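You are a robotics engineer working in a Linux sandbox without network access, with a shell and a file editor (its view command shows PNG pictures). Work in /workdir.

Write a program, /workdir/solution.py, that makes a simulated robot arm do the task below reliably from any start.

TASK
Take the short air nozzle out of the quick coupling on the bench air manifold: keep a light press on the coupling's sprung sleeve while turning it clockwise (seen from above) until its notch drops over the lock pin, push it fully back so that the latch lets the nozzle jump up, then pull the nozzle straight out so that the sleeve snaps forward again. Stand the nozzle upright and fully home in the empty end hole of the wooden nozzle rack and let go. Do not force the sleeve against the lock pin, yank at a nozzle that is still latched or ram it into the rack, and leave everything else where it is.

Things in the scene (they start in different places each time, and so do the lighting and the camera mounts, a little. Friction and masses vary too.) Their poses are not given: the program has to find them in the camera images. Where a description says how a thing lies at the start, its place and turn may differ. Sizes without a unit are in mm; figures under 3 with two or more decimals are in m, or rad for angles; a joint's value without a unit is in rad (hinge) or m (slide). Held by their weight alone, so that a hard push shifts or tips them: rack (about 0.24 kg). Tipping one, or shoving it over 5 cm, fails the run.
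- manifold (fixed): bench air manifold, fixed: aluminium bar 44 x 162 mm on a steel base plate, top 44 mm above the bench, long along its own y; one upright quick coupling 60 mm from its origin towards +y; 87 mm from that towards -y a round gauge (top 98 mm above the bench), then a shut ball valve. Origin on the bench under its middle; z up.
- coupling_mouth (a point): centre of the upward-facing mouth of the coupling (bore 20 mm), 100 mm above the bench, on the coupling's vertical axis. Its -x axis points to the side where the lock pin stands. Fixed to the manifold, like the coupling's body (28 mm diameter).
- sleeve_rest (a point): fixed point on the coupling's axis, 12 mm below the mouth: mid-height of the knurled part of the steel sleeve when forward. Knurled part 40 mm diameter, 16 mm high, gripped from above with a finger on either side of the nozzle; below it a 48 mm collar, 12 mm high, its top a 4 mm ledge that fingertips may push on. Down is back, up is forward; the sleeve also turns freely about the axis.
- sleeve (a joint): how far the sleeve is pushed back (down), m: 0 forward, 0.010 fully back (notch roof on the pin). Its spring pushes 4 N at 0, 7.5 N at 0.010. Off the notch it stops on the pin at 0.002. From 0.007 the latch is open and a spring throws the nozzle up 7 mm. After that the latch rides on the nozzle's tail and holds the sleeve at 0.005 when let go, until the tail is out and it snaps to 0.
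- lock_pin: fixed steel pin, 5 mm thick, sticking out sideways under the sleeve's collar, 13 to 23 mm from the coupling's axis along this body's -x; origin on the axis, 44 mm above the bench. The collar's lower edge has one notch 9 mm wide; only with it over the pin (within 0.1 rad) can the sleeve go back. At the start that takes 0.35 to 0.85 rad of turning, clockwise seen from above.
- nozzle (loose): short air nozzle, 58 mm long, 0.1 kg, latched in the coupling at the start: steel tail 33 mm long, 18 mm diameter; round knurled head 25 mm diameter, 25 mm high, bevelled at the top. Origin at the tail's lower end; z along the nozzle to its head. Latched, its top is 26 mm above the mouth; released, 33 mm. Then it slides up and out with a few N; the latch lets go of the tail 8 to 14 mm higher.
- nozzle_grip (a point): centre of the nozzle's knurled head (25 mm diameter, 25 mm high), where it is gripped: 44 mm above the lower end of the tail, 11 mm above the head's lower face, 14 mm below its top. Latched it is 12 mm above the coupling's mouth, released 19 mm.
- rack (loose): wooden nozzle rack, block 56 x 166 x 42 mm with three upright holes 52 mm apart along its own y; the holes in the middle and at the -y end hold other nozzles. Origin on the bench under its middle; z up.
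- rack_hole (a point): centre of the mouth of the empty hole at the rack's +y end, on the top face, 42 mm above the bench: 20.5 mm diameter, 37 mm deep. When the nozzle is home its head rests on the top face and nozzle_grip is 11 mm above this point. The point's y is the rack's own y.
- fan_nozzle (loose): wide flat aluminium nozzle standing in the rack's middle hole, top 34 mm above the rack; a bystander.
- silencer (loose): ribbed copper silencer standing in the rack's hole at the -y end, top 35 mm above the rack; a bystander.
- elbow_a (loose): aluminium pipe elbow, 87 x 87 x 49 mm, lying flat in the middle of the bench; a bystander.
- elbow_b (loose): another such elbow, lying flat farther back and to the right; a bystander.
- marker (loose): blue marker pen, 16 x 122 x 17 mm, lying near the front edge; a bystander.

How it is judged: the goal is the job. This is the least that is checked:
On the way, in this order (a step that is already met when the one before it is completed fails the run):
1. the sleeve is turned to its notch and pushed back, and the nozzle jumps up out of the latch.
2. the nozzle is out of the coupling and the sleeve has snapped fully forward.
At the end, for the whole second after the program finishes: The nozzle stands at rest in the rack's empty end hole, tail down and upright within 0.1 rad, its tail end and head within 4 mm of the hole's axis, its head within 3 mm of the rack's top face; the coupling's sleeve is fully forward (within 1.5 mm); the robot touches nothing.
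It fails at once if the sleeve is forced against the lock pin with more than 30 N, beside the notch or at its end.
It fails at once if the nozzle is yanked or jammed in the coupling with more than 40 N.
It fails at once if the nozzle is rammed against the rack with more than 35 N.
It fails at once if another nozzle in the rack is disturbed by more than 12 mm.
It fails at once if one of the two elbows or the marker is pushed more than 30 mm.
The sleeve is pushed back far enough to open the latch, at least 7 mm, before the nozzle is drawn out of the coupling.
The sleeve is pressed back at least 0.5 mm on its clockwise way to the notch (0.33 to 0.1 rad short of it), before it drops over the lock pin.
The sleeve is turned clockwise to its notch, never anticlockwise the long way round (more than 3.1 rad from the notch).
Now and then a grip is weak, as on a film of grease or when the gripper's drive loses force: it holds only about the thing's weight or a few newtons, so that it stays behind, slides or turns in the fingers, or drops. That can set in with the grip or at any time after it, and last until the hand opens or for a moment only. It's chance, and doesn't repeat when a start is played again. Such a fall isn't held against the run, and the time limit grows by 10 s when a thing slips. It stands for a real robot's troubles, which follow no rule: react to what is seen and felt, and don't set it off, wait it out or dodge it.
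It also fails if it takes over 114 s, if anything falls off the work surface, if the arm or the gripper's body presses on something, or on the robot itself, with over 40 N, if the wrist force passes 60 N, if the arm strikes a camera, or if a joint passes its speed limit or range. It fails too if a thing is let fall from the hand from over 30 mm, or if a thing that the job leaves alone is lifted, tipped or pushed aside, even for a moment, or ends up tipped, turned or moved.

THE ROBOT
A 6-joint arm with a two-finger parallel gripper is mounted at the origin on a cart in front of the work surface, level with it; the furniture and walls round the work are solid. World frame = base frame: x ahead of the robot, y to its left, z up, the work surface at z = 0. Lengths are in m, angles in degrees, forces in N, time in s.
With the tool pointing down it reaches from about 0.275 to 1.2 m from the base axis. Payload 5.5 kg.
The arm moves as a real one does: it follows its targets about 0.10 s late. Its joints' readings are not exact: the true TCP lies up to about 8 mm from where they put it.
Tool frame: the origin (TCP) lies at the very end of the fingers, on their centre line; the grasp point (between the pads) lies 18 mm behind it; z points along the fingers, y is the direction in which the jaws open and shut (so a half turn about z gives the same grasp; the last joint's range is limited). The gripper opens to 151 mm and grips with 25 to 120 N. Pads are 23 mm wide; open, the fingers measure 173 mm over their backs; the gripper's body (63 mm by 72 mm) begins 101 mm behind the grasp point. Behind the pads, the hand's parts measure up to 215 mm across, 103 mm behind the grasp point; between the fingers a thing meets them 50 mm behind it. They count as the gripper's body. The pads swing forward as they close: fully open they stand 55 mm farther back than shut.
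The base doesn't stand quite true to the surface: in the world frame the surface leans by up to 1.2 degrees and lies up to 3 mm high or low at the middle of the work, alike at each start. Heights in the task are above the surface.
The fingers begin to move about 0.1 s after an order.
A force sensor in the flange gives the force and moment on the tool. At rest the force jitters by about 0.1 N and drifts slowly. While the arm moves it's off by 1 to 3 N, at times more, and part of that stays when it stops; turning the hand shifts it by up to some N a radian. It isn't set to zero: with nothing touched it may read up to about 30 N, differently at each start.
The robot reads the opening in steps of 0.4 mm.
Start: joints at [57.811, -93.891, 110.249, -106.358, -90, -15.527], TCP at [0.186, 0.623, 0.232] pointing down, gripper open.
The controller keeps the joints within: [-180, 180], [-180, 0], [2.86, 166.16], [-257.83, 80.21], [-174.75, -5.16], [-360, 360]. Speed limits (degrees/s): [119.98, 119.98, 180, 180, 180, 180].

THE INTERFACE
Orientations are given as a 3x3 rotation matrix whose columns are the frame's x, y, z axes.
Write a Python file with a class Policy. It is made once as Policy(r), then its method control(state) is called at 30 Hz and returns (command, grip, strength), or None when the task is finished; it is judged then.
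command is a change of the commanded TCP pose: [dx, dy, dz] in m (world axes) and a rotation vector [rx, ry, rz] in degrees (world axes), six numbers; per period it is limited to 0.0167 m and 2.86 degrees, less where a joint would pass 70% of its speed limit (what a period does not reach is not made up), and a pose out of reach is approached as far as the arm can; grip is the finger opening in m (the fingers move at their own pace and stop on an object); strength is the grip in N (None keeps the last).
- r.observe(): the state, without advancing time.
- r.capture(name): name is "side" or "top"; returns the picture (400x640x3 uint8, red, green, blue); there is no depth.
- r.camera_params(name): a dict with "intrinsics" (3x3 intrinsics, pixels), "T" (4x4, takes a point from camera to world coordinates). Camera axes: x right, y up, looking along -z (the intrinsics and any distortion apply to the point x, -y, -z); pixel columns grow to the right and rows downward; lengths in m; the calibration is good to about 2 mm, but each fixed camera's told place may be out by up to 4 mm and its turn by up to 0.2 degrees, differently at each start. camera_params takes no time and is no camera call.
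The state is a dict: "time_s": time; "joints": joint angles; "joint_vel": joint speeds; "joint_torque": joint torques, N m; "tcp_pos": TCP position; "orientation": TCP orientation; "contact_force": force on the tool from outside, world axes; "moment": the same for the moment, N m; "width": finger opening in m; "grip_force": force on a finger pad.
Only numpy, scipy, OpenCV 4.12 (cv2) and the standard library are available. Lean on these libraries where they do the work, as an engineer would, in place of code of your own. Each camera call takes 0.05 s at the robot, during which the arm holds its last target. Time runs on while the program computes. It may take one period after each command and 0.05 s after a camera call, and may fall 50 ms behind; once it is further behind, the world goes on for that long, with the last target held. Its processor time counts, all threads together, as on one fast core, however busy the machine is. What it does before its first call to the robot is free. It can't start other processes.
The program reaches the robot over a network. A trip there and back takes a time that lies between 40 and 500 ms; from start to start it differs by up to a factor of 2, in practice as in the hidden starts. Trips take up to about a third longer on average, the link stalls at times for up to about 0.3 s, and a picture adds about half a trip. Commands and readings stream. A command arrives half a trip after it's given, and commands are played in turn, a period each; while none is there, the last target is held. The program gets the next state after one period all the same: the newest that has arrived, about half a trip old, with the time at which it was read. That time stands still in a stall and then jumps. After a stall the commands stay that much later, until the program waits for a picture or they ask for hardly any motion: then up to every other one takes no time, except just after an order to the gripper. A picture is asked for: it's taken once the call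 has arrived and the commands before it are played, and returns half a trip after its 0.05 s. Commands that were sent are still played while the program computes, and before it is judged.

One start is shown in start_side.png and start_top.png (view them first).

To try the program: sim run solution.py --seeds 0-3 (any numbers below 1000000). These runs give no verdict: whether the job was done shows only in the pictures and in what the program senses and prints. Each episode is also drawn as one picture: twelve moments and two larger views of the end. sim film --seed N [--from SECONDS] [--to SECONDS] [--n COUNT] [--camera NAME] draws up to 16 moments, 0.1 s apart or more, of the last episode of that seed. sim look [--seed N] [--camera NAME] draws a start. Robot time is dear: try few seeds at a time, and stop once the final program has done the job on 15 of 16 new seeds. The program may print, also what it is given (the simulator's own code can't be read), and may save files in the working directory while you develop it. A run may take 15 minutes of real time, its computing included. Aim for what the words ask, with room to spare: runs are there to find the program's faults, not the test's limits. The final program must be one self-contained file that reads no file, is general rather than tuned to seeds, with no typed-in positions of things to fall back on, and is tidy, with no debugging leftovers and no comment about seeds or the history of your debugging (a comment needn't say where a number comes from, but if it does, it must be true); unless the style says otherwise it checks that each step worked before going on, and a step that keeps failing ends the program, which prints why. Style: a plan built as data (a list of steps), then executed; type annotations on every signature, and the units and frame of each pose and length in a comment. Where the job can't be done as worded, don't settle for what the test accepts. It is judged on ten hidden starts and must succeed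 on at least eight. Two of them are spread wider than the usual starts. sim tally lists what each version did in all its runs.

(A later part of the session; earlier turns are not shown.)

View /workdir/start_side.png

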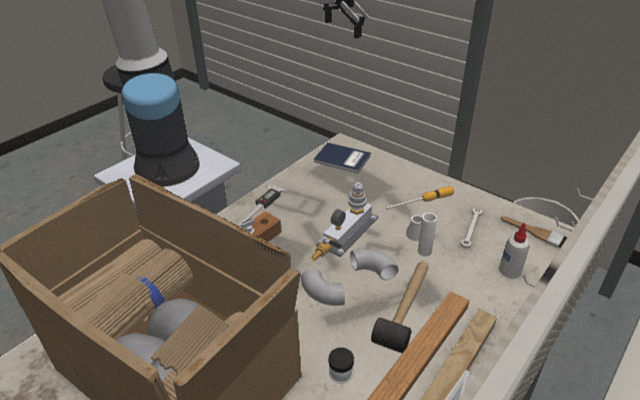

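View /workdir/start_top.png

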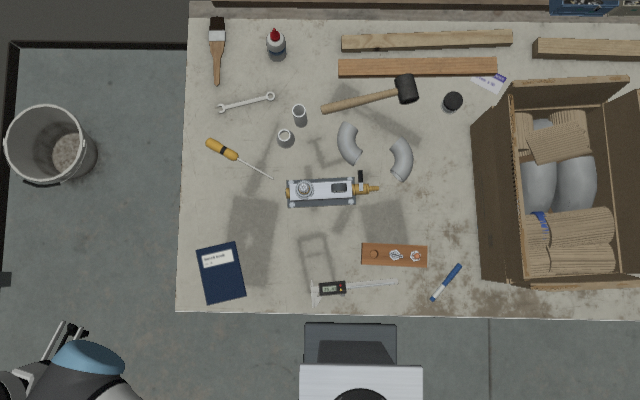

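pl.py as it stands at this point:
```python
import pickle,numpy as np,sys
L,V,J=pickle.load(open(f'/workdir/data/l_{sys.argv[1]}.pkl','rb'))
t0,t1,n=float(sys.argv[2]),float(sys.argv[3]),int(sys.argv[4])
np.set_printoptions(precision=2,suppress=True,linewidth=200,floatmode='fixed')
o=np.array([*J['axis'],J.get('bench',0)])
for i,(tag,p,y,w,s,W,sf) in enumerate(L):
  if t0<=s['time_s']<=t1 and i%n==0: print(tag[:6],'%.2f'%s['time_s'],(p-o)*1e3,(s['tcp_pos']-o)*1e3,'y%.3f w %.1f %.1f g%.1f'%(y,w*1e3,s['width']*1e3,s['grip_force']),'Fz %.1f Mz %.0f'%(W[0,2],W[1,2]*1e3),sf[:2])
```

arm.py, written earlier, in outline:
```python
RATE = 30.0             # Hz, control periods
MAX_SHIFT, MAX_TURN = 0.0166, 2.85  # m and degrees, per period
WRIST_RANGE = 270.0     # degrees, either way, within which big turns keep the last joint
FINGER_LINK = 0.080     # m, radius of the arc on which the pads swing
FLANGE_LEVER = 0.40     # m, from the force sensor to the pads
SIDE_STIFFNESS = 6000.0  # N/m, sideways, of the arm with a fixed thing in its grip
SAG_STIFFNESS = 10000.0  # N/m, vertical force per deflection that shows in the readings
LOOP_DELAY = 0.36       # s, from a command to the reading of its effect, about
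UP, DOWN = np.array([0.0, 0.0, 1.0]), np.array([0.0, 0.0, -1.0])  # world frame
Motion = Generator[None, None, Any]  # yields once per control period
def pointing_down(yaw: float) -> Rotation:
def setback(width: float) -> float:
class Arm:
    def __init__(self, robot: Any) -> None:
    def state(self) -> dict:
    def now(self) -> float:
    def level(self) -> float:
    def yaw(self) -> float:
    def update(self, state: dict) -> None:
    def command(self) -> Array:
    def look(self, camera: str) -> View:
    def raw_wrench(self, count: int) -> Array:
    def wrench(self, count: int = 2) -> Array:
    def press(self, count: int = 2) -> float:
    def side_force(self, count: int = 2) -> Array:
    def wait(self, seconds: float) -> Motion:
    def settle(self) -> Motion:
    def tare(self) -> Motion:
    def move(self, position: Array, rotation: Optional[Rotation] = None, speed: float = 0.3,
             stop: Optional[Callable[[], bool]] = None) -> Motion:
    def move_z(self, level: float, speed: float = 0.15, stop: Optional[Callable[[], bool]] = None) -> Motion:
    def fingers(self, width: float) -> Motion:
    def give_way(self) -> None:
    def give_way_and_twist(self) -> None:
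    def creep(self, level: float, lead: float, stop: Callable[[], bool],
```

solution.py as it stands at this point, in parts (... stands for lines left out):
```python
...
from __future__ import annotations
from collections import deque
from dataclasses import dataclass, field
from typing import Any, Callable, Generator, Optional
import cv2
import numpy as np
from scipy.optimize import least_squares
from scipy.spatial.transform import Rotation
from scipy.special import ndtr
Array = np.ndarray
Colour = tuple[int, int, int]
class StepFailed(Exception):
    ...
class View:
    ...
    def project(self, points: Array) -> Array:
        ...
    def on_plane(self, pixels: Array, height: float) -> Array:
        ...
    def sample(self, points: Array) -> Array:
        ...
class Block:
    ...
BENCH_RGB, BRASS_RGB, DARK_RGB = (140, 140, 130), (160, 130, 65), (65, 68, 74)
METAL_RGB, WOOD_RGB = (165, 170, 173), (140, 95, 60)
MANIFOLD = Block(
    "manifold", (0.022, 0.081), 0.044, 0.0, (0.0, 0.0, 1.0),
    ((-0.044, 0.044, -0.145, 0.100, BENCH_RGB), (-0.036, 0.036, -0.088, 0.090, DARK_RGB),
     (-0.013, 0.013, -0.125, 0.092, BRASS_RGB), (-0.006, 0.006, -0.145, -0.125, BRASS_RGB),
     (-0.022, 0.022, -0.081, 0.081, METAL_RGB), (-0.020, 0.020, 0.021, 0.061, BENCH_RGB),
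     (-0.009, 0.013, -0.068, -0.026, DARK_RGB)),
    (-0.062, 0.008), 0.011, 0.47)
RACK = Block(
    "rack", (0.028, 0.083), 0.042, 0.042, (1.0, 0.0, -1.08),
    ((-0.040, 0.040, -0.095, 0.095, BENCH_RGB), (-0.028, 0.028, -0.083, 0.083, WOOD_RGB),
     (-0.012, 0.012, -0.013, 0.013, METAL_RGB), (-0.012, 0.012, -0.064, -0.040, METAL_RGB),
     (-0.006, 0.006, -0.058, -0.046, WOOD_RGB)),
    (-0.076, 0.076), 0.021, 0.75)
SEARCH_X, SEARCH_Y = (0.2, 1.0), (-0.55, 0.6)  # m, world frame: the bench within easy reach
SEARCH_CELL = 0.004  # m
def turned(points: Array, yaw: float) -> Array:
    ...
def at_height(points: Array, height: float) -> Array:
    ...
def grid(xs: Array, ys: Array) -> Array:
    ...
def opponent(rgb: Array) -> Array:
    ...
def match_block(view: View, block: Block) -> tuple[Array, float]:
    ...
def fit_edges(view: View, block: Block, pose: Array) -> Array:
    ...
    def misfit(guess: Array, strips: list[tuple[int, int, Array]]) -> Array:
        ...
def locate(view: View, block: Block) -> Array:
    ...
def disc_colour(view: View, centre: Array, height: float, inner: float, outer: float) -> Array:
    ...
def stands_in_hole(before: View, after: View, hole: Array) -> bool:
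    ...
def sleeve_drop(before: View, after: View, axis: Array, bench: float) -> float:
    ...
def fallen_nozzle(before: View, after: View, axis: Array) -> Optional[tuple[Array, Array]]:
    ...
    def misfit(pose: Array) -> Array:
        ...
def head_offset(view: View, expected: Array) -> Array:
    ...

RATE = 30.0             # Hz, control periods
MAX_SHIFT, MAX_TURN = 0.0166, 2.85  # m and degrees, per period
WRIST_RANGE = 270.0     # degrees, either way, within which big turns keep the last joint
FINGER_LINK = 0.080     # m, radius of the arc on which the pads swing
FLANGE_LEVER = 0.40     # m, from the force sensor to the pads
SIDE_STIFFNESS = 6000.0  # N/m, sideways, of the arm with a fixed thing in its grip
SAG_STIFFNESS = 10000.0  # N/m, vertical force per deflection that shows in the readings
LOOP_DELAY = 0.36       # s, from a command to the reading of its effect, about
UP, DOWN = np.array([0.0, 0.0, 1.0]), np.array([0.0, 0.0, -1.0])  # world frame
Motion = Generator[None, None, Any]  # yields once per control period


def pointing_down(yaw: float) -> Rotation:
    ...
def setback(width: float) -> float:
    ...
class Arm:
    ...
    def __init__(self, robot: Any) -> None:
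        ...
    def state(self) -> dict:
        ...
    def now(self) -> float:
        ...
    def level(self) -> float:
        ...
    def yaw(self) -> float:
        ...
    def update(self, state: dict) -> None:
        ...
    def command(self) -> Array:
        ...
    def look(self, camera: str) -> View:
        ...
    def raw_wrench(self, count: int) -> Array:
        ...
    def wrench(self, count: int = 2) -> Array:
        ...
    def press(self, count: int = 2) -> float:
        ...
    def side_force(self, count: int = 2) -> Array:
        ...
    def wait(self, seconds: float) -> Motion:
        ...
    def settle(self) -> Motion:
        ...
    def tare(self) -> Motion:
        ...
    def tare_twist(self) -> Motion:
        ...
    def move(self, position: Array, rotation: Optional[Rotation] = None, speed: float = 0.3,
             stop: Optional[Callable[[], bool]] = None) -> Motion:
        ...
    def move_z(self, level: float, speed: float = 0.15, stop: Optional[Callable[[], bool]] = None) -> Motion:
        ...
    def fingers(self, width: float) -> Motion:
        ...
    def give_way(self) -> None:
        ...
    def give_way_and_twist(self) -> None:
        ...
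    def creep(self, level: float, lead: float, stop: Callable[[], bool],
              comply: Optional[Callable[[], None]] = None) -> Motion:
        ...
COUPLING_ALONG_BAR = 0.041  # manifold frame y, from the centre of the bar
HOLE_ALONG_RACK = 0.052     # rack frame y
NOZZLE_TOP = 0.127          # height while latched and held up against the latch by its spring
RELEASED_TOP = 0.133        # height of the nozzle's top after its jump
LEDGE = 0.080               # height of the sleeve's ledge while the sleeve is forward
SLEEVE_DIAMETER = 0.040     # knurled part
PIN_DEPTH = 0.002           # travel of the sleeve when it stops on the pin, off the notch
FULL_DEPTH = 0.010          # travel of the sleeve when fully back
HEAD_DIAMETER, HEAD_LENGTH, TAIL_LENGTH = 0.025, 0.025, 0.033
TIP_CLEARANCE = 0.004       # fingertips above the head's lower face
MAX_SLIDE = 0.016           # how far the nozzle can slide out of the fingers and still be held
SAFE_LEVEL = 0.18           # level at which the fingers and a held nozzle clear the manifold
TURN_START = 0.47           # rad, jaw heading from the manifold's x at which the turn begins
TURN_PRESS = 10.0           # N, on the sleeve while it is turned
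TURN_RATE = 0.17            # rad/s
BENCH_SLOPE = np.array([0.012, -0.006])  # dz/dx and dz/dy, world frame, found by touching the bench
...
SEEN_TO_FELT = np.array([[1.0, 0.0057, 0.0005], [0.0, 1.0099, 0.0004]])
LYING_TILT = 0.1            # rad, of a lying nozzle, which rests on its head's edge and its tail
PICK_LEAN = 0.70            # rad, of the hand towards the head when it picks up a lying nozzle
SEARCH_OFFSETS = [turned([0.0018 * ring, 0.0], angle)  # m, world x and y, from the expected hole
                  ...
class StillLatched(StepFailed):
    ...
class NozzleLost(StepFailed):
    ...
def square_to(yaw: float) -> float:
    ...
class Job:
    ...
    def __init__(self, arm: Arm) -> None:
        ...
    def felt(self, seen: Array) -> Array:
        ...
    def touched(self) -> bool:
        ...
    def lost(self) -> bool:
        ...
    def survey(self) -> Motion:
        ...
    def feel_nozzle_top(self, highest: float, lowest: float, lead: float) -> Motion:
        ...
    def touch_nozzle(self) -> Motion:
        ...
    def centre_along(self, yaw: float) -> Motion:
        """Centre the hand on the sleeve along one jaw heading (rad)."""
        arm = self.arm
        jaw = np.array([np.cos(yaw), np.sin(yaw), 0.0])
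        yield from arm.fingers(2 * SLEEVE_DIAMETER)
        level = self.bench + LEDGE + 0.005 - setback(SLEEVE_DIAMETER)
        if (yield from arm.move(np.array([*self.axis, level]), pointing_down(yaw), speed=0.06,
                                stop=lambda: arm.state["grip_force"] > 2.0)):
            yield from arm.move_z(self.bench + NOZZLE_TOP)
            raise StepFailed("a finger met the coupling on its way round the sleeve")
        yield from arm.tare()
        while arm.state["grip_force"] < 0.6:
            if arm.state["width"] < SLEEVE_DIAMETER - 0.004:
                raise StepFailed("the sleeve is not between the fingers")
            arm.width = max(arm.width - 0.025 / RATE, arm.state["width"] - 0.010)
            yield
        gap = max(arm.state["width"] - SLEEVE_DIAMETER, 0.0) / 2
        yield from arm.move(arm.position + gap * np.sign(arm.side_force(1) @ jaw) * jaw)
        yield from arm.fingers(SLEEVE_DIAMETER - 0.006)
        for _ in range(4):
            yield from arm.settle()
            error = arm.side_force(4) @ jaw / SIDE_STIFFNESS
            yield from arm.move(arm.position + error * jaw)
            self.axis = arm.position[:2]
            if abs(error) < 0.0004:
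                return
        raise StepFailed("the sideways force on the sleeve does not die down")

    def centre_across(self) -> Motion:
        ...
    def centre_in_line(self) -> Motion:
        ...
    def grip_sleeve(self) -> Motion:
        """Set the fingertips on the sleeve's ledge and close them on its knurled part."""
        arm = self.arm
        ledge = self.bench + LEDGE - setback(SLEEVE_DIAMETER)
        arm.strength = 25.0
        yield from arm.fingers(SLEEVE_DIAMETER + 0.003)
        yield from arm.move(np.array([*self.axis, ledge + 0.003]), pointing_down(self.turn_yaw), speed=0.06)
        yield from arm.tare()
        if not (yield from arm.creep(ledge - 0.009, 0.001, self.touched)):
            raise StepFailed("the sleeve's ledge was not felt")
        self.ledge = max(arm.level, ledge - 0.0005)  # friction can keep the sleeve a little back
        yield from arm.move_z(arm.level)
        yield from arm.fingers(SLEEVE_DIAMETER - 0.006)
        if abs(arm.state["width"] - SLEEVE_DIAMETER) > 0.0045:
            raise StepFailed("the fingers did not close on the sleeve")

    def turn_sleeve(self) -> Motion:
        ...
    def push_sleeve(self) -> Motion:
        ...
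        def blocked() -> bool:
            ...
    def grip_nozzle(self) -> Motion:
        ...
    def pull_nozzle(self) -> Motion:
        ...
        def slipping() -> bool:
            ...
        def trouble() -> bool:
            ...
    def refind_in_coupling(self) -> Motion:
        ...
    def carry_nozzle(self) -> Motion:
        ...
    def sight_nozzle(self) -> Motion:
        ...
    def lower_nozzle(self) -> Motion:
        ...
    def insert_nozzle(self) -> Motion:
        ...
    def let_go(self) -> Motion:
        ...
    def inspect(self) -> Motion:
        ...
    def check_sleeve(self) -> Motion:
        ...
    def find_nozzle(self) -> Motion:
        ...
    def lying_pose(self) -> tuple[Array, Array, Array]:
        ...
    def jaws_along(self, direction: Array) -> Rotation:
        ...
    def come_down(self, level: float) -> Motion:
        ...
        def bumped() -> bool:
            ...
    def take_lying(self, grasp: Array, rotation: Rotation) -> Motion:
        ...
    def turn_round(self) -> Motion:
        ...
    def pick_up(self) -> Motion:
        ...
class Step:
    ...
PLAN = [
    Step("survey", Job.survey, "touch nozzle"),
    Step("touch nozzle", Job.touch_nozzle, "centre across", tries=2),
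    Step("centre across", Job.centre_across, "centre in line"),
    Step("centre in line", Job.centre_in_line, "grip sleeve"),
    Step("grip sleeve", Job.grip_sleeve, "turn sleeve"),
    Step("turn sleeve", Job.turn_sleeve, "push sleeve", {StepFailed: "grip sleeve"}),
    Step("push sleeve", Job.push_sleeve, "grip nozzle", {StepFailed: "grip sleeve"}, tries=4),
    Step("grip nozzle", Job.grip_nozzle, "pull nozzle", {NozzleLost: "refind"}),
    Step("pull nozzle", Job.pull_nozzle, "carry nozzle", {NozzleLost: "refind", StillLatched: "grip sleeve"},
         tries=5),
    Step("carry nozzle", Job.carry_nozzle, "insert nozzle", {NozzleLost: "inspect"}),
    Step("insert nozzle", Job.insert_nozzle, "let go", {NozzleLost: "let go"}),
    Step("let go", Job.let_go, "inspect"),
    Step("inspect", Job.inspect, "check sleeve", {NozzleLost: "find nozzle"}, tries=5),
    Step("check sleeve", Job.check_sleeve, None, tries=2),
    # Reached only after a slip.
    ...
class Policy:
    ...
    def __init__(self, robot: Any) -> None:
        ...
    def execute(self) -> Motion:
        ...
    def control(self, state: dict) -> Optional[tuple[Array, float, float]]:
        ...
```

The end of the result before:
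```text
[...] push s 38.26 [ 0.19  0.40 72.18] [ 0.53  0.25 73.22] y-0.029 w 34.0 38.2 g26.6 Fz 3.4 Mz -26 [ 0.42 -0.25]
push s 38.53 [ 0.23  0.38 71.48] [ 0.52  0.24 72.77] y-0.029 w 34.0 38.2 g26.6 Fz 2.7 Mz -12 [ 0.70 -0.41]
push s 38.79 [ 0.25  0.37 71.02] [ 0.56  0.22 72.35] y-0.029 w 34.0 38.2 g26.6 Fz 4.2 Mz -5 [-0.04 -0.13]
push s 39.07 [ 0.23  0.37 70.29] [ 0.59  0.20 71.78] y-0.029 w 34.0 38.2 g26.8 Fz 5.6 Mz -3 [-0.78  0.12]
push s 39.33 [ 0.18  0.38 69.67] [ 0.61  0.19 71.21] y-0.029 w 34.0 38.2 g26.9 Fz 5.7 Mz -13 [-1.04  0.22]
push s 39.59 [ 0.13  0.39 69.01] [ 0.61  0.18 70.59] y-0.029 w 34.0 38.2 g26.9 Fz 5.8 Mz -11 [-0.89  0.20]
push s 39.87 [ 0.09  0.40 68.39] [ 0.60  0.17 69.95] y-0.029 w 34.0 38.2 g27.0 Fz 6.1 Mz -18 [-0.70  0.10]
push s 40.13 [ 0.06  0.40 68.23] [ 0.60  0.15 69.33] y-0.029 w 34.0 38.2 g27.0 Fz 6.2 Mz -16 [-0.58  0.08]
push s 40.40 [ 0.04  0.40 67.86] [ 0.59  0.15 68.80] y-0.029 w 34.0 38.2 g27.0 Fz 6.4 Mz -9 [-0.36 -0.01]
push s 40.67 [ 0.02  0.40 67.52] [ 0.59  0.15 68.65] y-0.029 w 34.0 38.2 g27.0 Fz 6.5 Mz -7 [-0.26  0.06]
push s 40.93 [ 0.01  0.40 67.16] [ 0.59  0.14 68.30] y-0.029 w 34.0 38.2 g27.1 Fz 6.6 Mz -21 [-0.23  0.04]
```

```bash
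cd /workdir; sim run solution.py --seeds 200-207 | grep -v drawn
```

```text
seed 200: ran (77.28 s, 0.97 s of it while the program computed)
  peaks (forces smoothed over 0.04 s; joint_speed as a share of its limit): {'wrist_N': 20.23, 'joint_speed': 0.44}
  printed:
    75.3 s: done
seed 201: ran (86.51 s, 0.99 s of it while the program computed)
  peaks (forces smoothed over 0.04 s; joint_speed as a share of its limit): {'wrist_N': 20.17, 'joint_speed': 0.5}
  printed:
    41.6 s: 'pull nozzle' failed: the grip gave way
    84.5 s: done
seed 202: ran (74.98 s, 0.99 s of it while the program computed)
  peaks (forces smoothed over 0.04 s; joint_speed as a share of its limit): {'wrist_N': 17.4, 'joint_speed': 0.52}
  printed:
    73.2 s: done
seed 203: ran (86.44 s, 1.01 s of it while the program computed)
  peaks (forces smoothed over 0.04 s; joint_speed as a share of its limit): {'wrist_N': 21.41, 'joint_speed': 0.55}
  printed:
    84.3 s: done
seed 204: ran (73.24 s, 1.03 s of it while the program computed)
  peaks (forces smoothed over 0.04 s; joint_speed as a share of its limit): {'wrist_N': 18.72, 'joint_speed': 0.47}
  printed:
    71.4 s: done
seed 205: ran (71.51 s, 1.09 s of it while the program computed)
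  peaks (forces smoothed over 0.04 s; joint_speed as a share of its limit): {'wrist_N': 18.6, 'joint_speed': 0.45}
  printed:
    69.7 s: done
seed 206: ran (85.16 s, 1.14 s of it while the program computed)
  peaks (forces smoothed over 0.04 s; joint_speed as a share of its limit): {'wrist_N': 20.93, 'joint_speed': 0.51}
  printed:
    83.1 s: done
seed 207: ran (80.12 s, 0.98 s of it while the program computed)
  peaks (forces smoothed over 0.04 s; joint_speed as a share of its limit): {'wrist_N': 51.3, 'joint_speed': 0.44}
  printed:
    18.2 s: 'centre across' failed: the sideways force on the sleeve does not die down
    78.2 s: done
8 run
```

```bash
cd /workdir; cat solution.py dev.py > t.py; cat >> t.py <<'E'
PLAN[3]=Step("centre in line", Job.centre_in_line, None)
E
sim run t.py --seeds 207 | tee o.txt; K=$(grep -o 'log [0-9]*' o.txt | cut -d' ' -f2); python3 pl.py $K 11.5 21 3 | cut -c1-150
```

```text
seed 207: ran (23.0 s, 1.0 s of it while the program computed)
  peaks (forces smoothed over 0.04 s; joint_speed as a share of its limit): {'wrist_N': 16.47, 'joint_speed': 0.44}
  printed:
      [  0.0] end None            z-b 232.0 yaw -0.29 w 150.7 peak 1.1 Mz 0.03
      [  1.8] end survey          z-b 232.0 yaw -0.29 w 150.7 peak 0.9 Mz 0.03
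      [  9.7] end touch nozzle    z-b 126.7 yaw -1.05 w 0.0 peak 3.8 Mz -0.02
      [ 15.5] end centre across   z-b 82.6 yaw -1.05 w 37.8 peak 4.5 Mz -0.01
    21.4 s: done
      [ 21.4] end centre in line  z-b 82.6 yaw 0.52 w 38.2 peak 3.9 Mz 0.01
    log 39206 axis [0.5146 0.1278] off [11.5358 -1.0146] bench 4.6 hole [0.6194 0.0102]
seed 207 drawn, picture: /workdir/pics/film_54_207.png
1 run
centre 11.54 [-11.54   1.01  87.33] [-11.50   1.01 108.64] y-1.051 w 80.0 80.0 g0.0 Fz 0.7 Mz -8 [ 0.01 -0.01]
centre 11.64 [-11.54   1.01  84.40] [-11.53   1.02 102.82] y-1.051 w 80.0 80.0 g0.0 Fz 0.4 Mz -7 [-0.04  0.04]
centre 11.76 [-11.54   1.01  82.77] [-11.55   1.01  96.35] y-1.051 w 80.0 80.0 g0.0 Fz -0.4 Mz -7 [0.00 0.04]
centre 11.86 [-11.54   1.01  82.46] [-11.57   1.02  91.43] y-1.051 w 80.0 80.0 g0.0 Fz -0.1 Mz -4 [-0.02  0.03]
centre 11.96 [-11.54   1.01  82.46] [-11.59   1.02  87.40] y-1.051 w 80.0 80.0 g0.0 Fz -0.5 Mz 3 [-0.06  0.03]
centre 12.05 [-11.54   1.01  82.46] [-11.61   1.02  84.70] y-1.051 w 80.0 80.0 g0.0 Fz -0.5 Mz -17 [-0.02  0.02]
centre 12.15 [-11.54   1.01  82.46] [-11.62   1.02  82.97] y-1.051 w 80.0 80.0 g0.0 Fz -0.3 Mz -17 [-0.01  0.03]
centre 12.25 [-11.54   1.01  82.46] [-11.60   1.02  82.48] y-1.051 w 80.0 80.0 g0.0 Fz -0.2 Mz -9 [-0.04  0.01]
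centre 12.35 [-11.54   1.01  82.46] [-11.55   1.01  82.45] y-1.051 w 80.0 80.0 g0.0 Fz -0.2 Mz -3 [-0.04  0.01]
centre 12.46 [-11.54   1.01  82.46] [-11.54   1.01  82.46] y-1.051 w 80.0 80.0 g0.0 Fz -0.3 Mz -9 [-0.03  0.04]
centre 12.56 [-11.54   1.01  82.46] [-11.54   1.02  82.46] y-1.051 w 77.5 80.0 g0.0 Fz -0.1 Mz -6 [-0.00  0.00]
centre 12.64 [-11.54   1.01  82.46] [-11.53   1.01  82.46] y-1.051 w 75.0 80.0 g0.0 Fz 0.1 Mz 4 [-0.01 -0.00]
centre 12.76 [-11.54   1.01  82.46] [-11.54   1.01  82.46] y-1.051 w 72.5 80.0 g0.0 Fz 0.0 Mz 9 [ 0.02 -0.02]
centre 12.85 [-11.54   1.01  82.46] [-11.54   1.02  82.46] y-1.051 w 70.0 80.0 g0.0 Fz -0.1 Mz 15 [-0.01  0.01]
centre 12.96 [-11.54   1.01  82.46] [-11.54   1.01  82.46] y-1.051 w 67.8 77.8 g0.0 Fz -0.3 Mz 4 [-0.01  0.01]
centre 13.06 [-11.54   1.01  82.46] [-11.54   1.01  82.46] y-1.051 w 65.3 75.3 g0.0 Fz -0.0 Mz 3 [-0.02  0.00]
centre 13.16 [-11.54   1.01  82.46] [-11.54   1.02  82.46] y-1.051 w 62.9 72.8 g0.0 Fz 0.2 Mz -2 [-0.03 -0.00]
centre 13.25 [-11.54   1.01  82.46] [-11.54   1.02  82.46] y-1.051 w 60.4 70.3 g0.0 Fz 0.0 Mz 9 [ 0.02 -0.00]
centre 13.36 [-11.54   1.01  82.46] [-11.54   1.01  82.46] y-1.051 w 58.1 67.8 g0.0 Fz 0.1 Mz 8 [0.01 0.01]
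centre 13.44 [-11.54   1.01  82.46] [-11.54   1.01  82.46] y-1.051 w 55.7 65.7 g0.0 Fz -0.1 Mz -5 [0.01 0.02]
centre 13.56 [-11.54   1.01  82.46] [-11.54   1.02  82.46] y-1.051 w 53.3 63.2 g0.0 Fz -0.1 Mz -3 [-0.02  0.02]
centre 13.66 [-11.54   1.01  82.46] [-11.53   1.01  82.46] y-1.051 w 50.8 60.7 g0.0 Fz -0.0 Mz 10 [ 0.03 -0.01]
centre 13.75 [-11.54   1.01  82.46] [-11.53   1.01  82.46] y-1.051 w 48.4 58.2 g0.0 Fz -0.1 Mz -2 [0.02 0.00]
centre 13.85 [-11.54   1.01  82.46] [-11.53   1.01  82.46] y-1.051 w 46.0 56.0 g0.0 Fz -0.2 Mz 8 [ 0.11 -0.15]
centre 13.96 [-11.54   1.01  82.46] [-11.45   0.98  82.51] y-1.051 w 43.7 53.5 g0.2 Fz -0.2 Mz -9 [-1.23  0.63]
centre 14.05 [-9.94 -1.77 82.46] [-11.28   0.74  82.62] y-1.051 w 43.7 51.1 g2.9 Fz 1.5 Mz -42 [ 3.44 -4.92]
centre 14.15 [-8.35 -4.55 82.46] [-10.81   0.35  82.97] y-1.051 w 43.7 48.9 g5.0 Fz 2.6 Mz -106 [ 3.82 -9.18]
centre 14.26 [-8.35 -4.55 82.46] [-10.37  -0.05  83.29] y-1.051 w 34.0 46.4 g7.1 Fz 3.1 Mz -130 [  5.72 -12.87]
centre 14.35 [-8.35 -4.55 82.46] [-9.97 -0.55 83.47] y-1.051 w 34.0 44.3 g8.6 Fz 3.4 Mz -142 [  7.11 -15.43]
centre 14.46 [-8.35 -4.55 82.46] [-8.88 -2.70 83.18] y-1.051 w 34.0 43.9 g1.8 Fz 2.1 Mz -37 [ 1.56 -3.32]
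centre 14.54 [-8.35 -4.55 82.46] [-8.52 -4.04 82.61] y-1.051 w 34.0 43.6 g0.0 Fz -0.3 Mz -1 [ 0.01 -0.12]
centre 14.66 [-8.35 -4.55 82.46] [-8.14 -4.69 82.65] y-1.051 w 34.0 37.8 g25.6 Fz 2.1 Mz -2 [-0.46 -1.34]
centre 14.74 [-8.35 -4.55 82.46] [-8.16 -4.70 82.62] y-1.051 w 34.0 37.8 g25.6 Fz 1.9 Mz 3 [-0.14 -1.39]
centre 14.86 [-8.35 -4.55 82.46] [-8.17 -4.70 82.62] y-1.051 w 34.0 37.8 g25.6 Fz 1.8 Mz -5 [-0.14 -1.41]
centre 14.95 [-8.35 -4.55 82.46] [-8.17 -4.70 82.62] y-1.051 w 34.0 37.8 g25.6 Fz 1.6 Mz -1 [-0.12 -1.43]
centre 15.06 [-8.35 -4.55 82.46] [-8.17 -4.70 82.63] y-1.051 w 34.0 37.8 g25.6 Fz 1.7 Mz -3 [-0.12 -1.44]
centre 15.15 [-8.35 -4.55 82.46] [-8.17 -4.70 82.62] y-1.051 w 34.0 37.8 g25.6 Fz 2.1 Mz -6 [-0.10 -1.44]
centre 15.26 [-8.35 -4.55 82.46] [-8.16 -4.70 82.63] y-1.051 w 34.0 37.8 g25.6 Fz 1.9 Mz 5 [-0.10 -1.40]
centre 15.36 [-8.34 -4.57 82.46] [-8.16 -4.70 82.63] y-1.051 w 34.0 37.8 g25.6 Fz 2.0 Mz 4 [-0.12 -1.45]
centre 15.46 [-8.26 -4.71 82.46] [-8.17 -4.70 82.62] y-1.051 w 34.0 37.8 g25.6 Fz 1.8 Mz -11 [-0.12 -1.45]
centre 15.56 [-8.25 -4.72 82.46] [-8.17 -4.70 82.63] y-1.051 w 80.0 37.8 g25.6 Fz 1.8 Mz -3 [-0.08 -1.44]
centre 15.66 [-8.25 -4.72 82.46] [-8.17 -4.70 82.62] y-1.051 w 80.0 37.8 g25.6 Fz 1.8 Mz -6 [-0.15 -1.45]
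centre 15.76 [-8.25 -4.72 82.46] [-8.16 -4.72 82.62] y-1.051 w 80.0 37.8 g25.6 Fz 1.9 Mz -9 [-0.32 -1.05]
centre 15.85 [-8.25 -4.72 82.46] [-8.14 -4.76 82.60] y-1.051 w 80.0 37.8 g25.6 Fz 1.9 Mz 8 [-0.58 -0.51]
centre 15.96 [-8.25 -4.72 82.46] [-8.20 -4.75 82.52] y-1.051 w 80.0 45.7 g0.0 Fz 0.2 Mz 6 [-0.04 -0.00]
centre 16.05 [-8.25 -4.72 82.46] [-8.25 -4.72 82.47] y-1.051 w 80.0 60.3 g0.0 Fz -0.1 Mz 1 [-0.03  0.03]
centre 16.15 [-8.25 -4.72 82.46] [-8.25 -4.73 82.46] y-1.051 w 80.0 76.4 g0.0 Fz -0.3 Mz 6 [0.01 0.00]
centre 16.26 [-8.25 -4.72 82.46] [-8.25 -4.72 82.46] y-1.051 w 80.0 80.0 g0.0 Fz -0.4 Mz 8 [ 0.03 -0.01]
centre 16.35 [-8.25 -4.72 82.46] [-8.25 -4.73 82.46] y-1.051 w 80.0 80.0 g0.0 Fz -0.5 Mz 1 [ 0.03 -0.04]
centre 16.46 [-8.25 -4.72 82.46] [-8.25 -4.72 82.46] y-1.051 w 80.0 80.0 g0.0 Fz -0.2 Mz 8 [ 0.02 -0.00]
centre 16.55 [-8.25 -4.72 82.46] [-8.25 -4.72 82.46] y-1.050 w 80.0 80.0 g0.0 Fz -0.5 Mz -5 [0.03 0.01]
centre 16.64 [-8.25 -4.72 82.46] [-8.25 -4.72 82.46] y-1.038 w 80.0 80.0 g0.0 Fz -0.6 Mz 2 [0.01 0.01]
centre 16.75 [-8.25 -4.72 82.46] [-8.25 -4.72 82.46] y-1.001 w 80.0 80.0 g0.0 Fz -0.2 Mz -12 [0.03 0.02]
centre 16.85 [-8.25 -4.72 82.46] [-8.25 -4.72 82.46] y-0.943 w 80.0 80.0 g0.0 Fz 0.0 Mz 2 [-0.04  0.02]
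centre 16.95 [-8.25 -4.72 82.46] [-8.25 -4.72 82.46] y-0.864 w 80.0 80.0 g0.0 Fz -0.1 Mz -1 [-0.02  0.03]
centre 17.05 [-8.25 -4.72 82.46] [-8.25 -4.72 82.46] y-0.766 w 80.0 80.0 g0.0 Fz -1.2 Mz -11 [-0.03  0.05]
centre 17.15 [-8.25 -4.72 82.46] [-8.25 -4.73 82.46] y-0.652 w 80.0 80.0 g0.0 Fz -0.8 Mz -18 [-0.06  0.05]
centre 17.26 [-8.25 -4.72 82.46] [-8.25 -4.72 82.46] y-0.514 w 80.0 80.0 g0.0 Fz -0.2 Mz -27 [-0.12  0.05]
centre 17.36 [-8.25 -4.72 82.46] [-8.25 -4.73 82.46] y-0.379 w 80.0 80.0 g0.0 Fz -0.9 Mz -22 [-0.08  0.03]
centre 17.45 [-8.25 -4.72 82.46] [-8.25 -4.73 82.46] y-0.253 w 80.0 80.0 g0.0 Fz -1.0 Mz -36 [-0.15  0.05]
centre 17.55 [-8.25 -4.72 82.46] [-8.25 -4.72 82.46] y-0.115 w 80.0 80.0 g0.0 Fz -0.4 Mz -40 [-0.19  0.02]
centre 17.66 [-8.25 -4.72 82.46] [-8.25 -4.72 82.46] y0.029 w 80.0 80.0 g0.0 Fz -0.6 Mz -39 [-0.19  0.00]
centre 17.75 [-8.25 -4.72 82.46] [-8.25 -4.72 82.46] y0.143 w 80.0 80.0 g0.0 Fz -0.8 Mz -60 [-0.21  0.03]
centre 17.86 [-8.25 -4.72 82.46] [-8.25 -4.73 82.46] y0.263 w 80.0 80.0 g0.0 Fz 0.2 Mz -42 [-0.22 -0.03]
centre 17.95 [-8.25 -4.72 82.46] [-8.25 -4.72 82.46] y0.349 w 80.0 80.0 g0.0 Fz -0.4 Mz -63 [-0.25 -0.02]
centre 18.06 [-8.25 -4.72 82.46] [-8.25 -4.73 82.46] y0.430 w 80.0 80.0 g0.0 Fz 0.1 Mz -47 [-0.21 -0.00]
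centre 18.16 [-8.25 -4.72 82.46] [-8.25 -4.72 82.46] y0.482 w 80.0 80.0 g0.0 Fz -0.4 Mz -64 [-0.25 -0.05]
centre 18.25 [-8.25 -4.72 82.46] [-8.25 -4.72 82.46] y0.509 w 80.0 80.0 g0.0 Fz -0.3 Mz -67 [-0.25 -0.02]
centre 18.36 [-8.25 -4.72 82.46] [-8.25 -4.72 82.46] y0.519 w 80.0 80.0 g0.0 Fz -0.5 Mz -60 [-0.25 -0.03]
centre 18.45 [-8.25 -4.72 82.46] [-8.25 -4.72 82.46] y0.520 w 80.0 80.0 g0.0 Fz -0.9 Mz -70 [-0.22 -0.05]
centre 18.56 [-8.25 -4.72 82.46] [-8.25 -4.72 82.46] y0.520 w 80.0 80.0 g0.0 Fz -0.6 Mz -70 [-0.25 -0.02]
centre 18.66 [-8.25 -4.72 82.46] [-8.25 -4.72 82.46] y0.520 w 77.5 80.0 g0.0 Fz -0.0 Mz -1 [-0.01  0.00]
centre 18.76 [-8.25 -4.72 82.46] [-8.25 -4.72 82.46] y0.520 w 75.0 80.0 g0.0 Fz 0.0 Mz -3 [-0.00  0.03]
centre 18.86 [-8.25 -4.72 82.46] [-8.25 -4.72 82.46] y0.520 w 72.5 80.0 g0.0 Fz -0.2 Mz 9 [-0.01 -0.02]
centre 18.96 [-8.25 -4.72 82.46] [-8.25 -4.73 82.46] y0.520 w 70.0 80.0 g0.0 Fz -0.2 Mz 3 [-0.03 -0.02]
centre 19.06 [-8.25 -4.72 82.46] [-8.25 -4.72 82.46] y0.520 w 67.8 77.8 g0.0 Fz -0.0 Mz 5 [-0.01 -0.00]
centre 19.16 [-8.25 -4.72 82.46] [-8.25 -4.72 82.46] y0.520 w 65.6 75.3 g0.0 Fz -0.4 Mz 2 [ 0.00 -0.01]
centre 19.26 [-8.25 -4.72 82.46] [-8.25 -4.72 82.46] y0.520 w 63.1 72.8 g0.0 Fz -0.2 Mz -6 [-0.00  0.00]
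centre 19.35 [-8.25 -4.72 82.46] [-8.25 -4.72 82.46] y0.520 w 60.6 70.3 g0.0 Fz -0.1 Mz -2 [-0.00 -0.01]
centre 19.45 [-8.25 -4.72 82.46] [-8.25 -4.72 82.46] y0.520 w 58.2 68.2 g0.0 Fz -0.3 Mz 2 [-0.00  0.00]
centre 19.55 [-8.25 -4.72 82.46] [-8.25 -4.73 82.46] y0.520 w 55.7 65.7 g0.0 Fz -0.1 Mz 4 [-0.01  0.01]
centre 19.66 [-8.25 -4.72 82.46] [-8.25 -4.72 82.46] y0.520 w 53.3 63.2 g0.0 Fz 0.2 Mz -5 [-0.01 -0.00]
centre 19.75 [-8.25 -4.72 82.46] [-8.25 -4.72 82.46] y0.520 w 50.9 60.7 g0.0 Fz 0.1 Mz 3 [-0.03 -0.00]
centre 19.85 [-6.70 -3.84 82.46] [-8.15 -4.69 82.51] y0.520 w 50.3 58.5 g1.3 Fz 0.0 Mz 19 [2.46 0.61]
centre 19.96 [-1.59 -0.91 82.46] [-7.51 -4.52 82.93] y0.520 w 50.3 56.0 g3.4 Fz 2.1 Mz 8 [5.61 4.11]
centre 20.06 [-0.05 -0.03 82.46] [-6.95 -4.36 83.33] y0.520 w 34.0 53.5 g5.4 Fz 3.1 Mz 15 [8.79 6.41]
centre 20.16 [-0.05 -0.03 82.46] [-6.40 -4.14 83.65] y0.520 w 34.0 51.4 g7.4 Fz 3.4 Mz 0 [11.86  8.28]
centre 20.26 [-0.05 -0.03 82.46] [-4.66 -3.11 83.43] y0.520 w 34.0 50.3 g2.5 Fz 3.9 Mz -2 [3.89 2.93]
centre 20.36 [-0.05 -0.03 82.46] [-1.80 -1.11 82.62] y0.520 w 34.0 50.3 g0.0 Fz -0.5 Mz -3 [0.22 0.13]
centre 20.46 [-0.05 -0.03 82.46] [-0.23 -0.18 82.51] y0.520 w 34.0 47.8 g0.0 Fz -0.1 Mz 5 [0.10 0.01]
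centre 20.55 [-0.05 -0.03 82.46] [ 0.17 -0.00 82.63] y0.520 w 34.0 38.2 g26.1 Fz 2.3 Mz 8 [-0.59  0.44]
centre 20.66 [-0.05 -0.03 82.46] [ 0.13  0.01 82.62] y0.520 w 34.0 38.2 g26.1 Fz 1.9 Mz -2 [0.01 0.53]
centre 20.74 [-0.05 -0.03 82.46] [ 0.13  0.01 82.62] y0.520 w 34.0 38.2 g26.1 Fz 1.9 Mz -4 [0.03 0.53]
centre 20.84 [-0.05 -0.03 82.46] [ 0.13  0.01 82.62] y0.520 w 34.0 38.2 g26.1 Fz 1.8 Mz 11 [0.03 0.55]
centre 20.95 [-0.05 -0.03 82.46] [ 0.13  0.01 82.62] y0.520 w 34.0 38.2 g26.1 Fz 1.9 Mz 6 [0.06 0.55]
```

```bash
cd /workdir; python3 - <<'E'
def rep(s,a,b):
    assert s.count(a)==1,a
    return s.replace(a,b)
s=open('solution.py').read()
s=rep(s,s[s.index('        while arm.state["grip_force"] < 0.6:'):s.index('        yield from arm.fingers(SLEEVE_DIAMETER - 0.006)\n        for _')],'''        while arm.state["grip_force"] < 1.0:
            if arm.state["width"] < SLEEVE_DIAMETER - 0.004:
                raise StepFailed("the sleeve is not between the fingers")
            arm.width = max(arm.width - 0.022 / RATE, arm.state["width"] - 0.008)
            yield
            if arm.state["grip_force"] > 0.6:
                yield from arm.settle()  # the first touch chatters; only a steady force tells its side
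        gap, push = (arm.state["width"] - SLEEVE_DIAMETER) / 2, arm.side_force(4) @ jaw  # m, N
        if gap > 0.0:
            yield from arm.move(arm.position + (np.copysign(gap, push) + push / FINGER_STIFFNESS) * jaw)
''')
s=rep(s,"SAG_STIFFNESS = ","FINGER_STIFFNESS = 3500.0  # N/m, sideways, with only one finger touching\nSAG_STIFFNESS = ")
open('solution.py','w').write(s)
E
cat solution.py dev.py > t.py; cat >> t.py <<'E'
PLAN[3]=Step("centre in line", Job.centre_in_line, None)
E
sim run t.py --seeds 207,1 | tee o.txt; K=$(grep -o 'log [0-9]*' o.txt | head -1| cut -d' ' -f2); python3 pl.py $K 13.5 24 6 | cut -c1-150
```

```text
seed 207: ran (24.14 s, 0.94 s of it while the program computed)
  peaks (forces smoothed over 0.04 s; joint_speed as a share of its limit): {'wrist_N': 14.4, 'joint_speed': 0.44}
  printed:
      [  0.0] end None            z-b 232.0 yaw -0.29 w 150.7 peak 1.1 Mz 0.03
      [  1.7] end survey          z-b 232.0 yaw -0.29 w 150.7 peak 1.1 Mz 0.04
      [  9.5] end touch nozzle    z-b 126.7 yaw -1.05 w 0.0 peak 4.1 Mz -0.01
      [ 16.0] end centre across   z-b 82.5 yaw -1.05 w 38.2 peak 4.7 Mz 0.01
    22.6 s: done
      [ 22.6] end centre in line  z-b 82.6 yaw 0.52 w 38.2 peak 3.2 Mz -0.02
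    log 39206 axis [0.5149 0.1276] off [11.7844 -1.1799] bench 4.6 hole [0.6194 0.0102]
seed 1: ran (26.61 s, 1.01 s of it while the program computed)
  peaks (forces smoothed over 0.04 s; joint_speed as a share of its limit): {'wrist_N': 10.33, 'joint_speed': 0.47}
  printed:
      [  0.0] end None            z-b 232.0 yaw -0.29 w 150.7 peak 1.8 Mz -0.04
      [  1.9] end survey          z-b 232.0 yaw -0.29 w 150.7 peak 1.8 Mz -0.05
      [ 10.2] end touch nozzle    z-b 126.7 yaw -0.83 w -0.0 peak 4.8 Mz -0.01
      [ 16.8] end centre across   z-b 82.6 yaw -0.83 w 38.2 peak 5.0 Mz 0.02
    25.0 s: done
      [ 25.0] end centre in line  z-b 82.6 yaw 0.74 w 38.2 peak 4.1 Mz -0.02
    log 40011 axis [ 0.5589 -0.0318] off [ 6.6406 -8.9642] bench 5.9 hole [0.5179 0.2377]
seed 1 drawn, picture: /workdir/pics/film_56_1.png
seed 207 drawn, picture: /workdir/pics/film_56_207.png
2 run
centre 13.70 [-11.78   1.18  82.46] [-11.78   1.18  82.46] y-1.051 w 53.4 61.4 g0.0 Fz -0.0 Mz -3 [0.02 0.03]
centre 13.89 [-11.78   1.18  82.46] [-11.78   1.18  82.46] y-1.051 w 49.1 57.1 g0.0 Fz 0.1 Mz 10 [0.03 0.01]
centre 14.09 [-11.78   1.18  82.46] [-11.71   1.15  82.50] y-1.051 w 46.6 53.5 g0.0 Fz 0.3 Mz 5 [ 1.04 -1.19]
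centre 14.30 [-11.78   1.18  82.46] [-11.15   0.56  82.90] y-1.051 w 46.6 49.3 g4.3 Fz 3.1 Mz -94 [ 3.18 -8.08]
centre 14.50 [-11.78   1.18  82.46] [-10.62   0.11  83.29] y-1.051 w 46.6 46.8 g6.4 Fz 2.8 Mz -119 [  5.03 -11.55]
centre 14.69 [-11.78   1.18  82.46] [-10.62   0.10  83.29] y-1.051 w 46.6 46.8 g6.3 Fz 3.0 Mz -120 [  5.04 -11.50]
centre 14.90 [-9.19 -3.34 82.46] [-10.62   0.10  83.29] y-1.051 w 46.6 46.8 g6.3 Fz 2.9 Mz -118 [  5.05 -11.54]
centre 15.09 [-8.33 -4.85 82.46] [-10.62   0.10  83.29] y-1.051 w 34.0 46.8 g6.3 Fz 3.0 Mz -120 [  5.02 -11.51]
centre 15.30 [-8.33 -4.85 82.46] [-9.14 -3.22 82.62] y-1.051 w 34.0 46.8 g0.0 Fz -0.9 Mz 5 [ 0.05 -0.16]
centre 15.50 [-8.33 -4.85 82.46] [-8.27 -4.85 82.54] y-1.051 w 34.0 38.2 g25.1 Fz 1.8 Mz 7 [-0.85  0.14]
centre 15.70 [-8.33 -4.85 82.46] [-8.28 -4.85 82.54] y-1.051 w 34.0 38.2 g25.1 Fz 1.5 Mz 12 [-0.68  0.10]
centre 15.90 [-8.35 -4.81 82.46] [-8.28 -4.85 82.54] y-1.051 w 34.0 38.2 g25.1 Fz 1.5 Mz -8 [-0.71  0.05]
centre 16.09 [-8.36 -4.79 82.46] [-8.28 -4.85 82.54] y-1.051 w 80.0 38.2 g25.1 Fz 1.7 Mz 8 [-0.67  0.05]
centre 16.30 [-8.36 -4.79 82.46] [-8.30 -4.81 82.54] y-1.051 w 80.0 38.2 g25.2 Fz 1.3 Mz -2 [-0.54 -0.11]
centre 16.50 [-8.36 -4.79 82.46] [-8.37 -4.78 82.47] y-1.051 w 80.0 56.4 g0.0 Fz -0.1 Mz 3 [-0.03 -0.00]
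centre 16.70 [-8.36 -4.79 82.46] [-8.36 -4.79 82.47] y-1.051 w 80.0 80.0 g0.0 Fz -0.3 Mz -1 [-0.01  0.00]
centre 16.90 [-8.36 -4.79 82.46] [-8.37 -4.79 82.46] y-1.051 w 80.0 80.0 g0.0 Fz -0.1 Mz -11 [-0.02  0.03]
centre 17.09 [-8.36 -4.79 82.46] [-8.36 -4.79 82.46] y-1.043 w 80.0 80.0 g0.0 Fz -0.4 Mz -16 [-0.00  0.00]
centre 17.30 [-8.36 -4.79 82.46] [-8.37 -4.79 82.46] y-0.960 w 80.0 80.0 g0.0 Fz -1.1 Mz -9 [-0.02  0.02]
centre 17.50 [-8.36 -4.79 82.46] [-8.37 -4.79 82.46] y-0.792 w 80.0 80.0 g0.0 Fz -0.3 Mz -18 [-0.04  0.02]
centre 17.70 [-8.36 -4.79 82.46] [-8.37 -4.79 82.46] y-0.558 w 80.0 80.0 g0.0 Fz 0.1 Mz -17 [-0.10  0.05]
centre 17.90 [-8.36 -4.79 82.46] [-8.37 -4.79 82.46] y-0.287 w 80.0 80.0 g0.0 Fz -0.8 Mz -47 [-0.17  0.02]
centre 18.10 [-8.36 -4.79 82.46] [-8.37 -4.79 82.46] y-0.014 w 80.0 80.0 g0.0 Fz 1.3 Mz -45 [-0.19  0.00]
centre 18.29 [-8.36 -4.79 82.46] [-8.37 -4.79 82.46] y0.219 w 80.0 80.0 g0.0 Fz 0.3 Mz -66 [-0.22 -0.02]
centre 18.50 [-8.36 -4.79 82.46] [-8.37 -4.79 82.46] y0.408 w 80.0 80.0 g0.0 Fz -0.5 Mz -56 [-0.21 -0.00]
centre 18.70 [-8.36 -4.79 82.46] [-8.37 -4.79 82.46] y0.504 w 80.0 80.0 g0.0 Fz 0.0 Mz -57 [-0.28 -0.02]
centre 18.90 [-8.36 -4.79 82.46] [-8.37 -4.79 82.46] y0.520 w 80.0 80.0 g0.0 Fz 0.0 Mz -60 [-0.26 -0.06]
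centre 19.09 [-8.36 -4.79 82.46] [-8.37 -4.79 82.46] y0.520 w 79.3 80.0 g0.0 Fz -0.0 Mz -4 [-0.00 -0.01]
centre 19.30 [-8.36 -4.79 82.46] [-8.36 -4.79 82.46] y0.520 w 74.9 80.0 g0.0 Fz -0.1 Mz 8 [ 0.00 -0.01]
centre 19.50 [-8.36 -4.79 82.46] [-8.37 -4.79 82.46] y0.520 w 71.3 79.3 g0.0 Fz -0.0 Mz 3 [0.02 0.01]
centre 19.69 [-8.36 -4.79 82.46] [-8.37 -4.79 82.46] y0.520 w 67.3 75.0 g0.0 Fz 0.1 Mz 3 [ 0.01 -0.00]
centre 19.90 [-8.36 -4.79 82.46] [-8.36 -4.79 82.46] y0.520 w 63.4 71.4 g0.0 Fz -0.1 Mz -5 [0.00 0.02]
centre 20.10 [-8.36 -4.79 82.46] [-8.37 -4.79 82.46] y0.520 w 59.5 67.5 g0.0 Fz -0.0 Mz -5 [0.02 0.00]
centre 20.29 [-8.36 -4.79 82.46] [-8.37 -4.79 82.46] y0.520 w 55.5 63.5 g0.0 Fz -0.2 Mz 7 [ 0.01 -0.00]
centre 20.50 [-8.36 -4.79 82.46] [-8.35 -4.78 82.47] y0.520 w 51.6 59.6 g0.0 Fz -0.1 Mz 6 [-0.08 -0.31]
centre 20.69 [-8.36 -4.79 82.46] [-7.57 -4.56 83.00] y0.520 w 51.3 56.0 g3.5 Fz 2.7 Mz 32 [5.56 4.54]
centre 20.90 [-8.36 -4.79 82.46] [-6.68 -4.33 83.58] y0.520 w 51.3 52.1 g6.9 Fz 2.9 Mz 1 [11.25  7.87]
centre 21.10 [-8.36 -4.79 82.46] [-6.49 -4.28 83.71] y0.520 w 51.3 51.4 g7.1 Fz 2.5 Mz 7 [11.45  7.97]
centre 21.30 [-7.95 -4.55 82.46] [-6.49 -4.28 83.71] y0.520 w 51.3 51.4 g7.1 Fz 2.4 Mz -3 [11.47  8.00]
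centre 21.49 [ 0.04  0.02 82.46] [-6.49 -4.28 83.71] y0.520 w 51.3 51.4 g7.1 Fz 2.7 Mz 5 [11.46  8.00]
centre 21.70 [ 0.04  0.02 82.46] [-5.69 -3.75 83.57] y0.520 w 34.0 51.4 g4.3 Fz 3.0 Mz -1 [6.69 4.66]
centre 21.89 [ 0.04  0.02 82.46] [-0.50 -0.36 82.56] y0.520 w 34.0 51.4 g0.0 Fz -0.0 Mz -5 [0.19 0.11]
centre 22.10 [ 0.04  0.02 82.46] [ 0.13  0.03 82.56] y0.520 w 34.0 38.2 g26.1 Fz 1.4 Mz -23 [-0.47  0.20]
centre 22.30 [ 0.04  0.02 82.46] [ 0.13  0.03 82.56] y0.520 w 34.0 38.2 g26.1 Fz 1.0 Mz -1 [-0.41  0.22]
centre 22.49 [ 0.00  0.00 82.46] [ 0.13  0.03 82.57] y0.520 w 34.0 38.2 g26.1 Fz 1.2 Mz -1 [-0.38  0.23]
```

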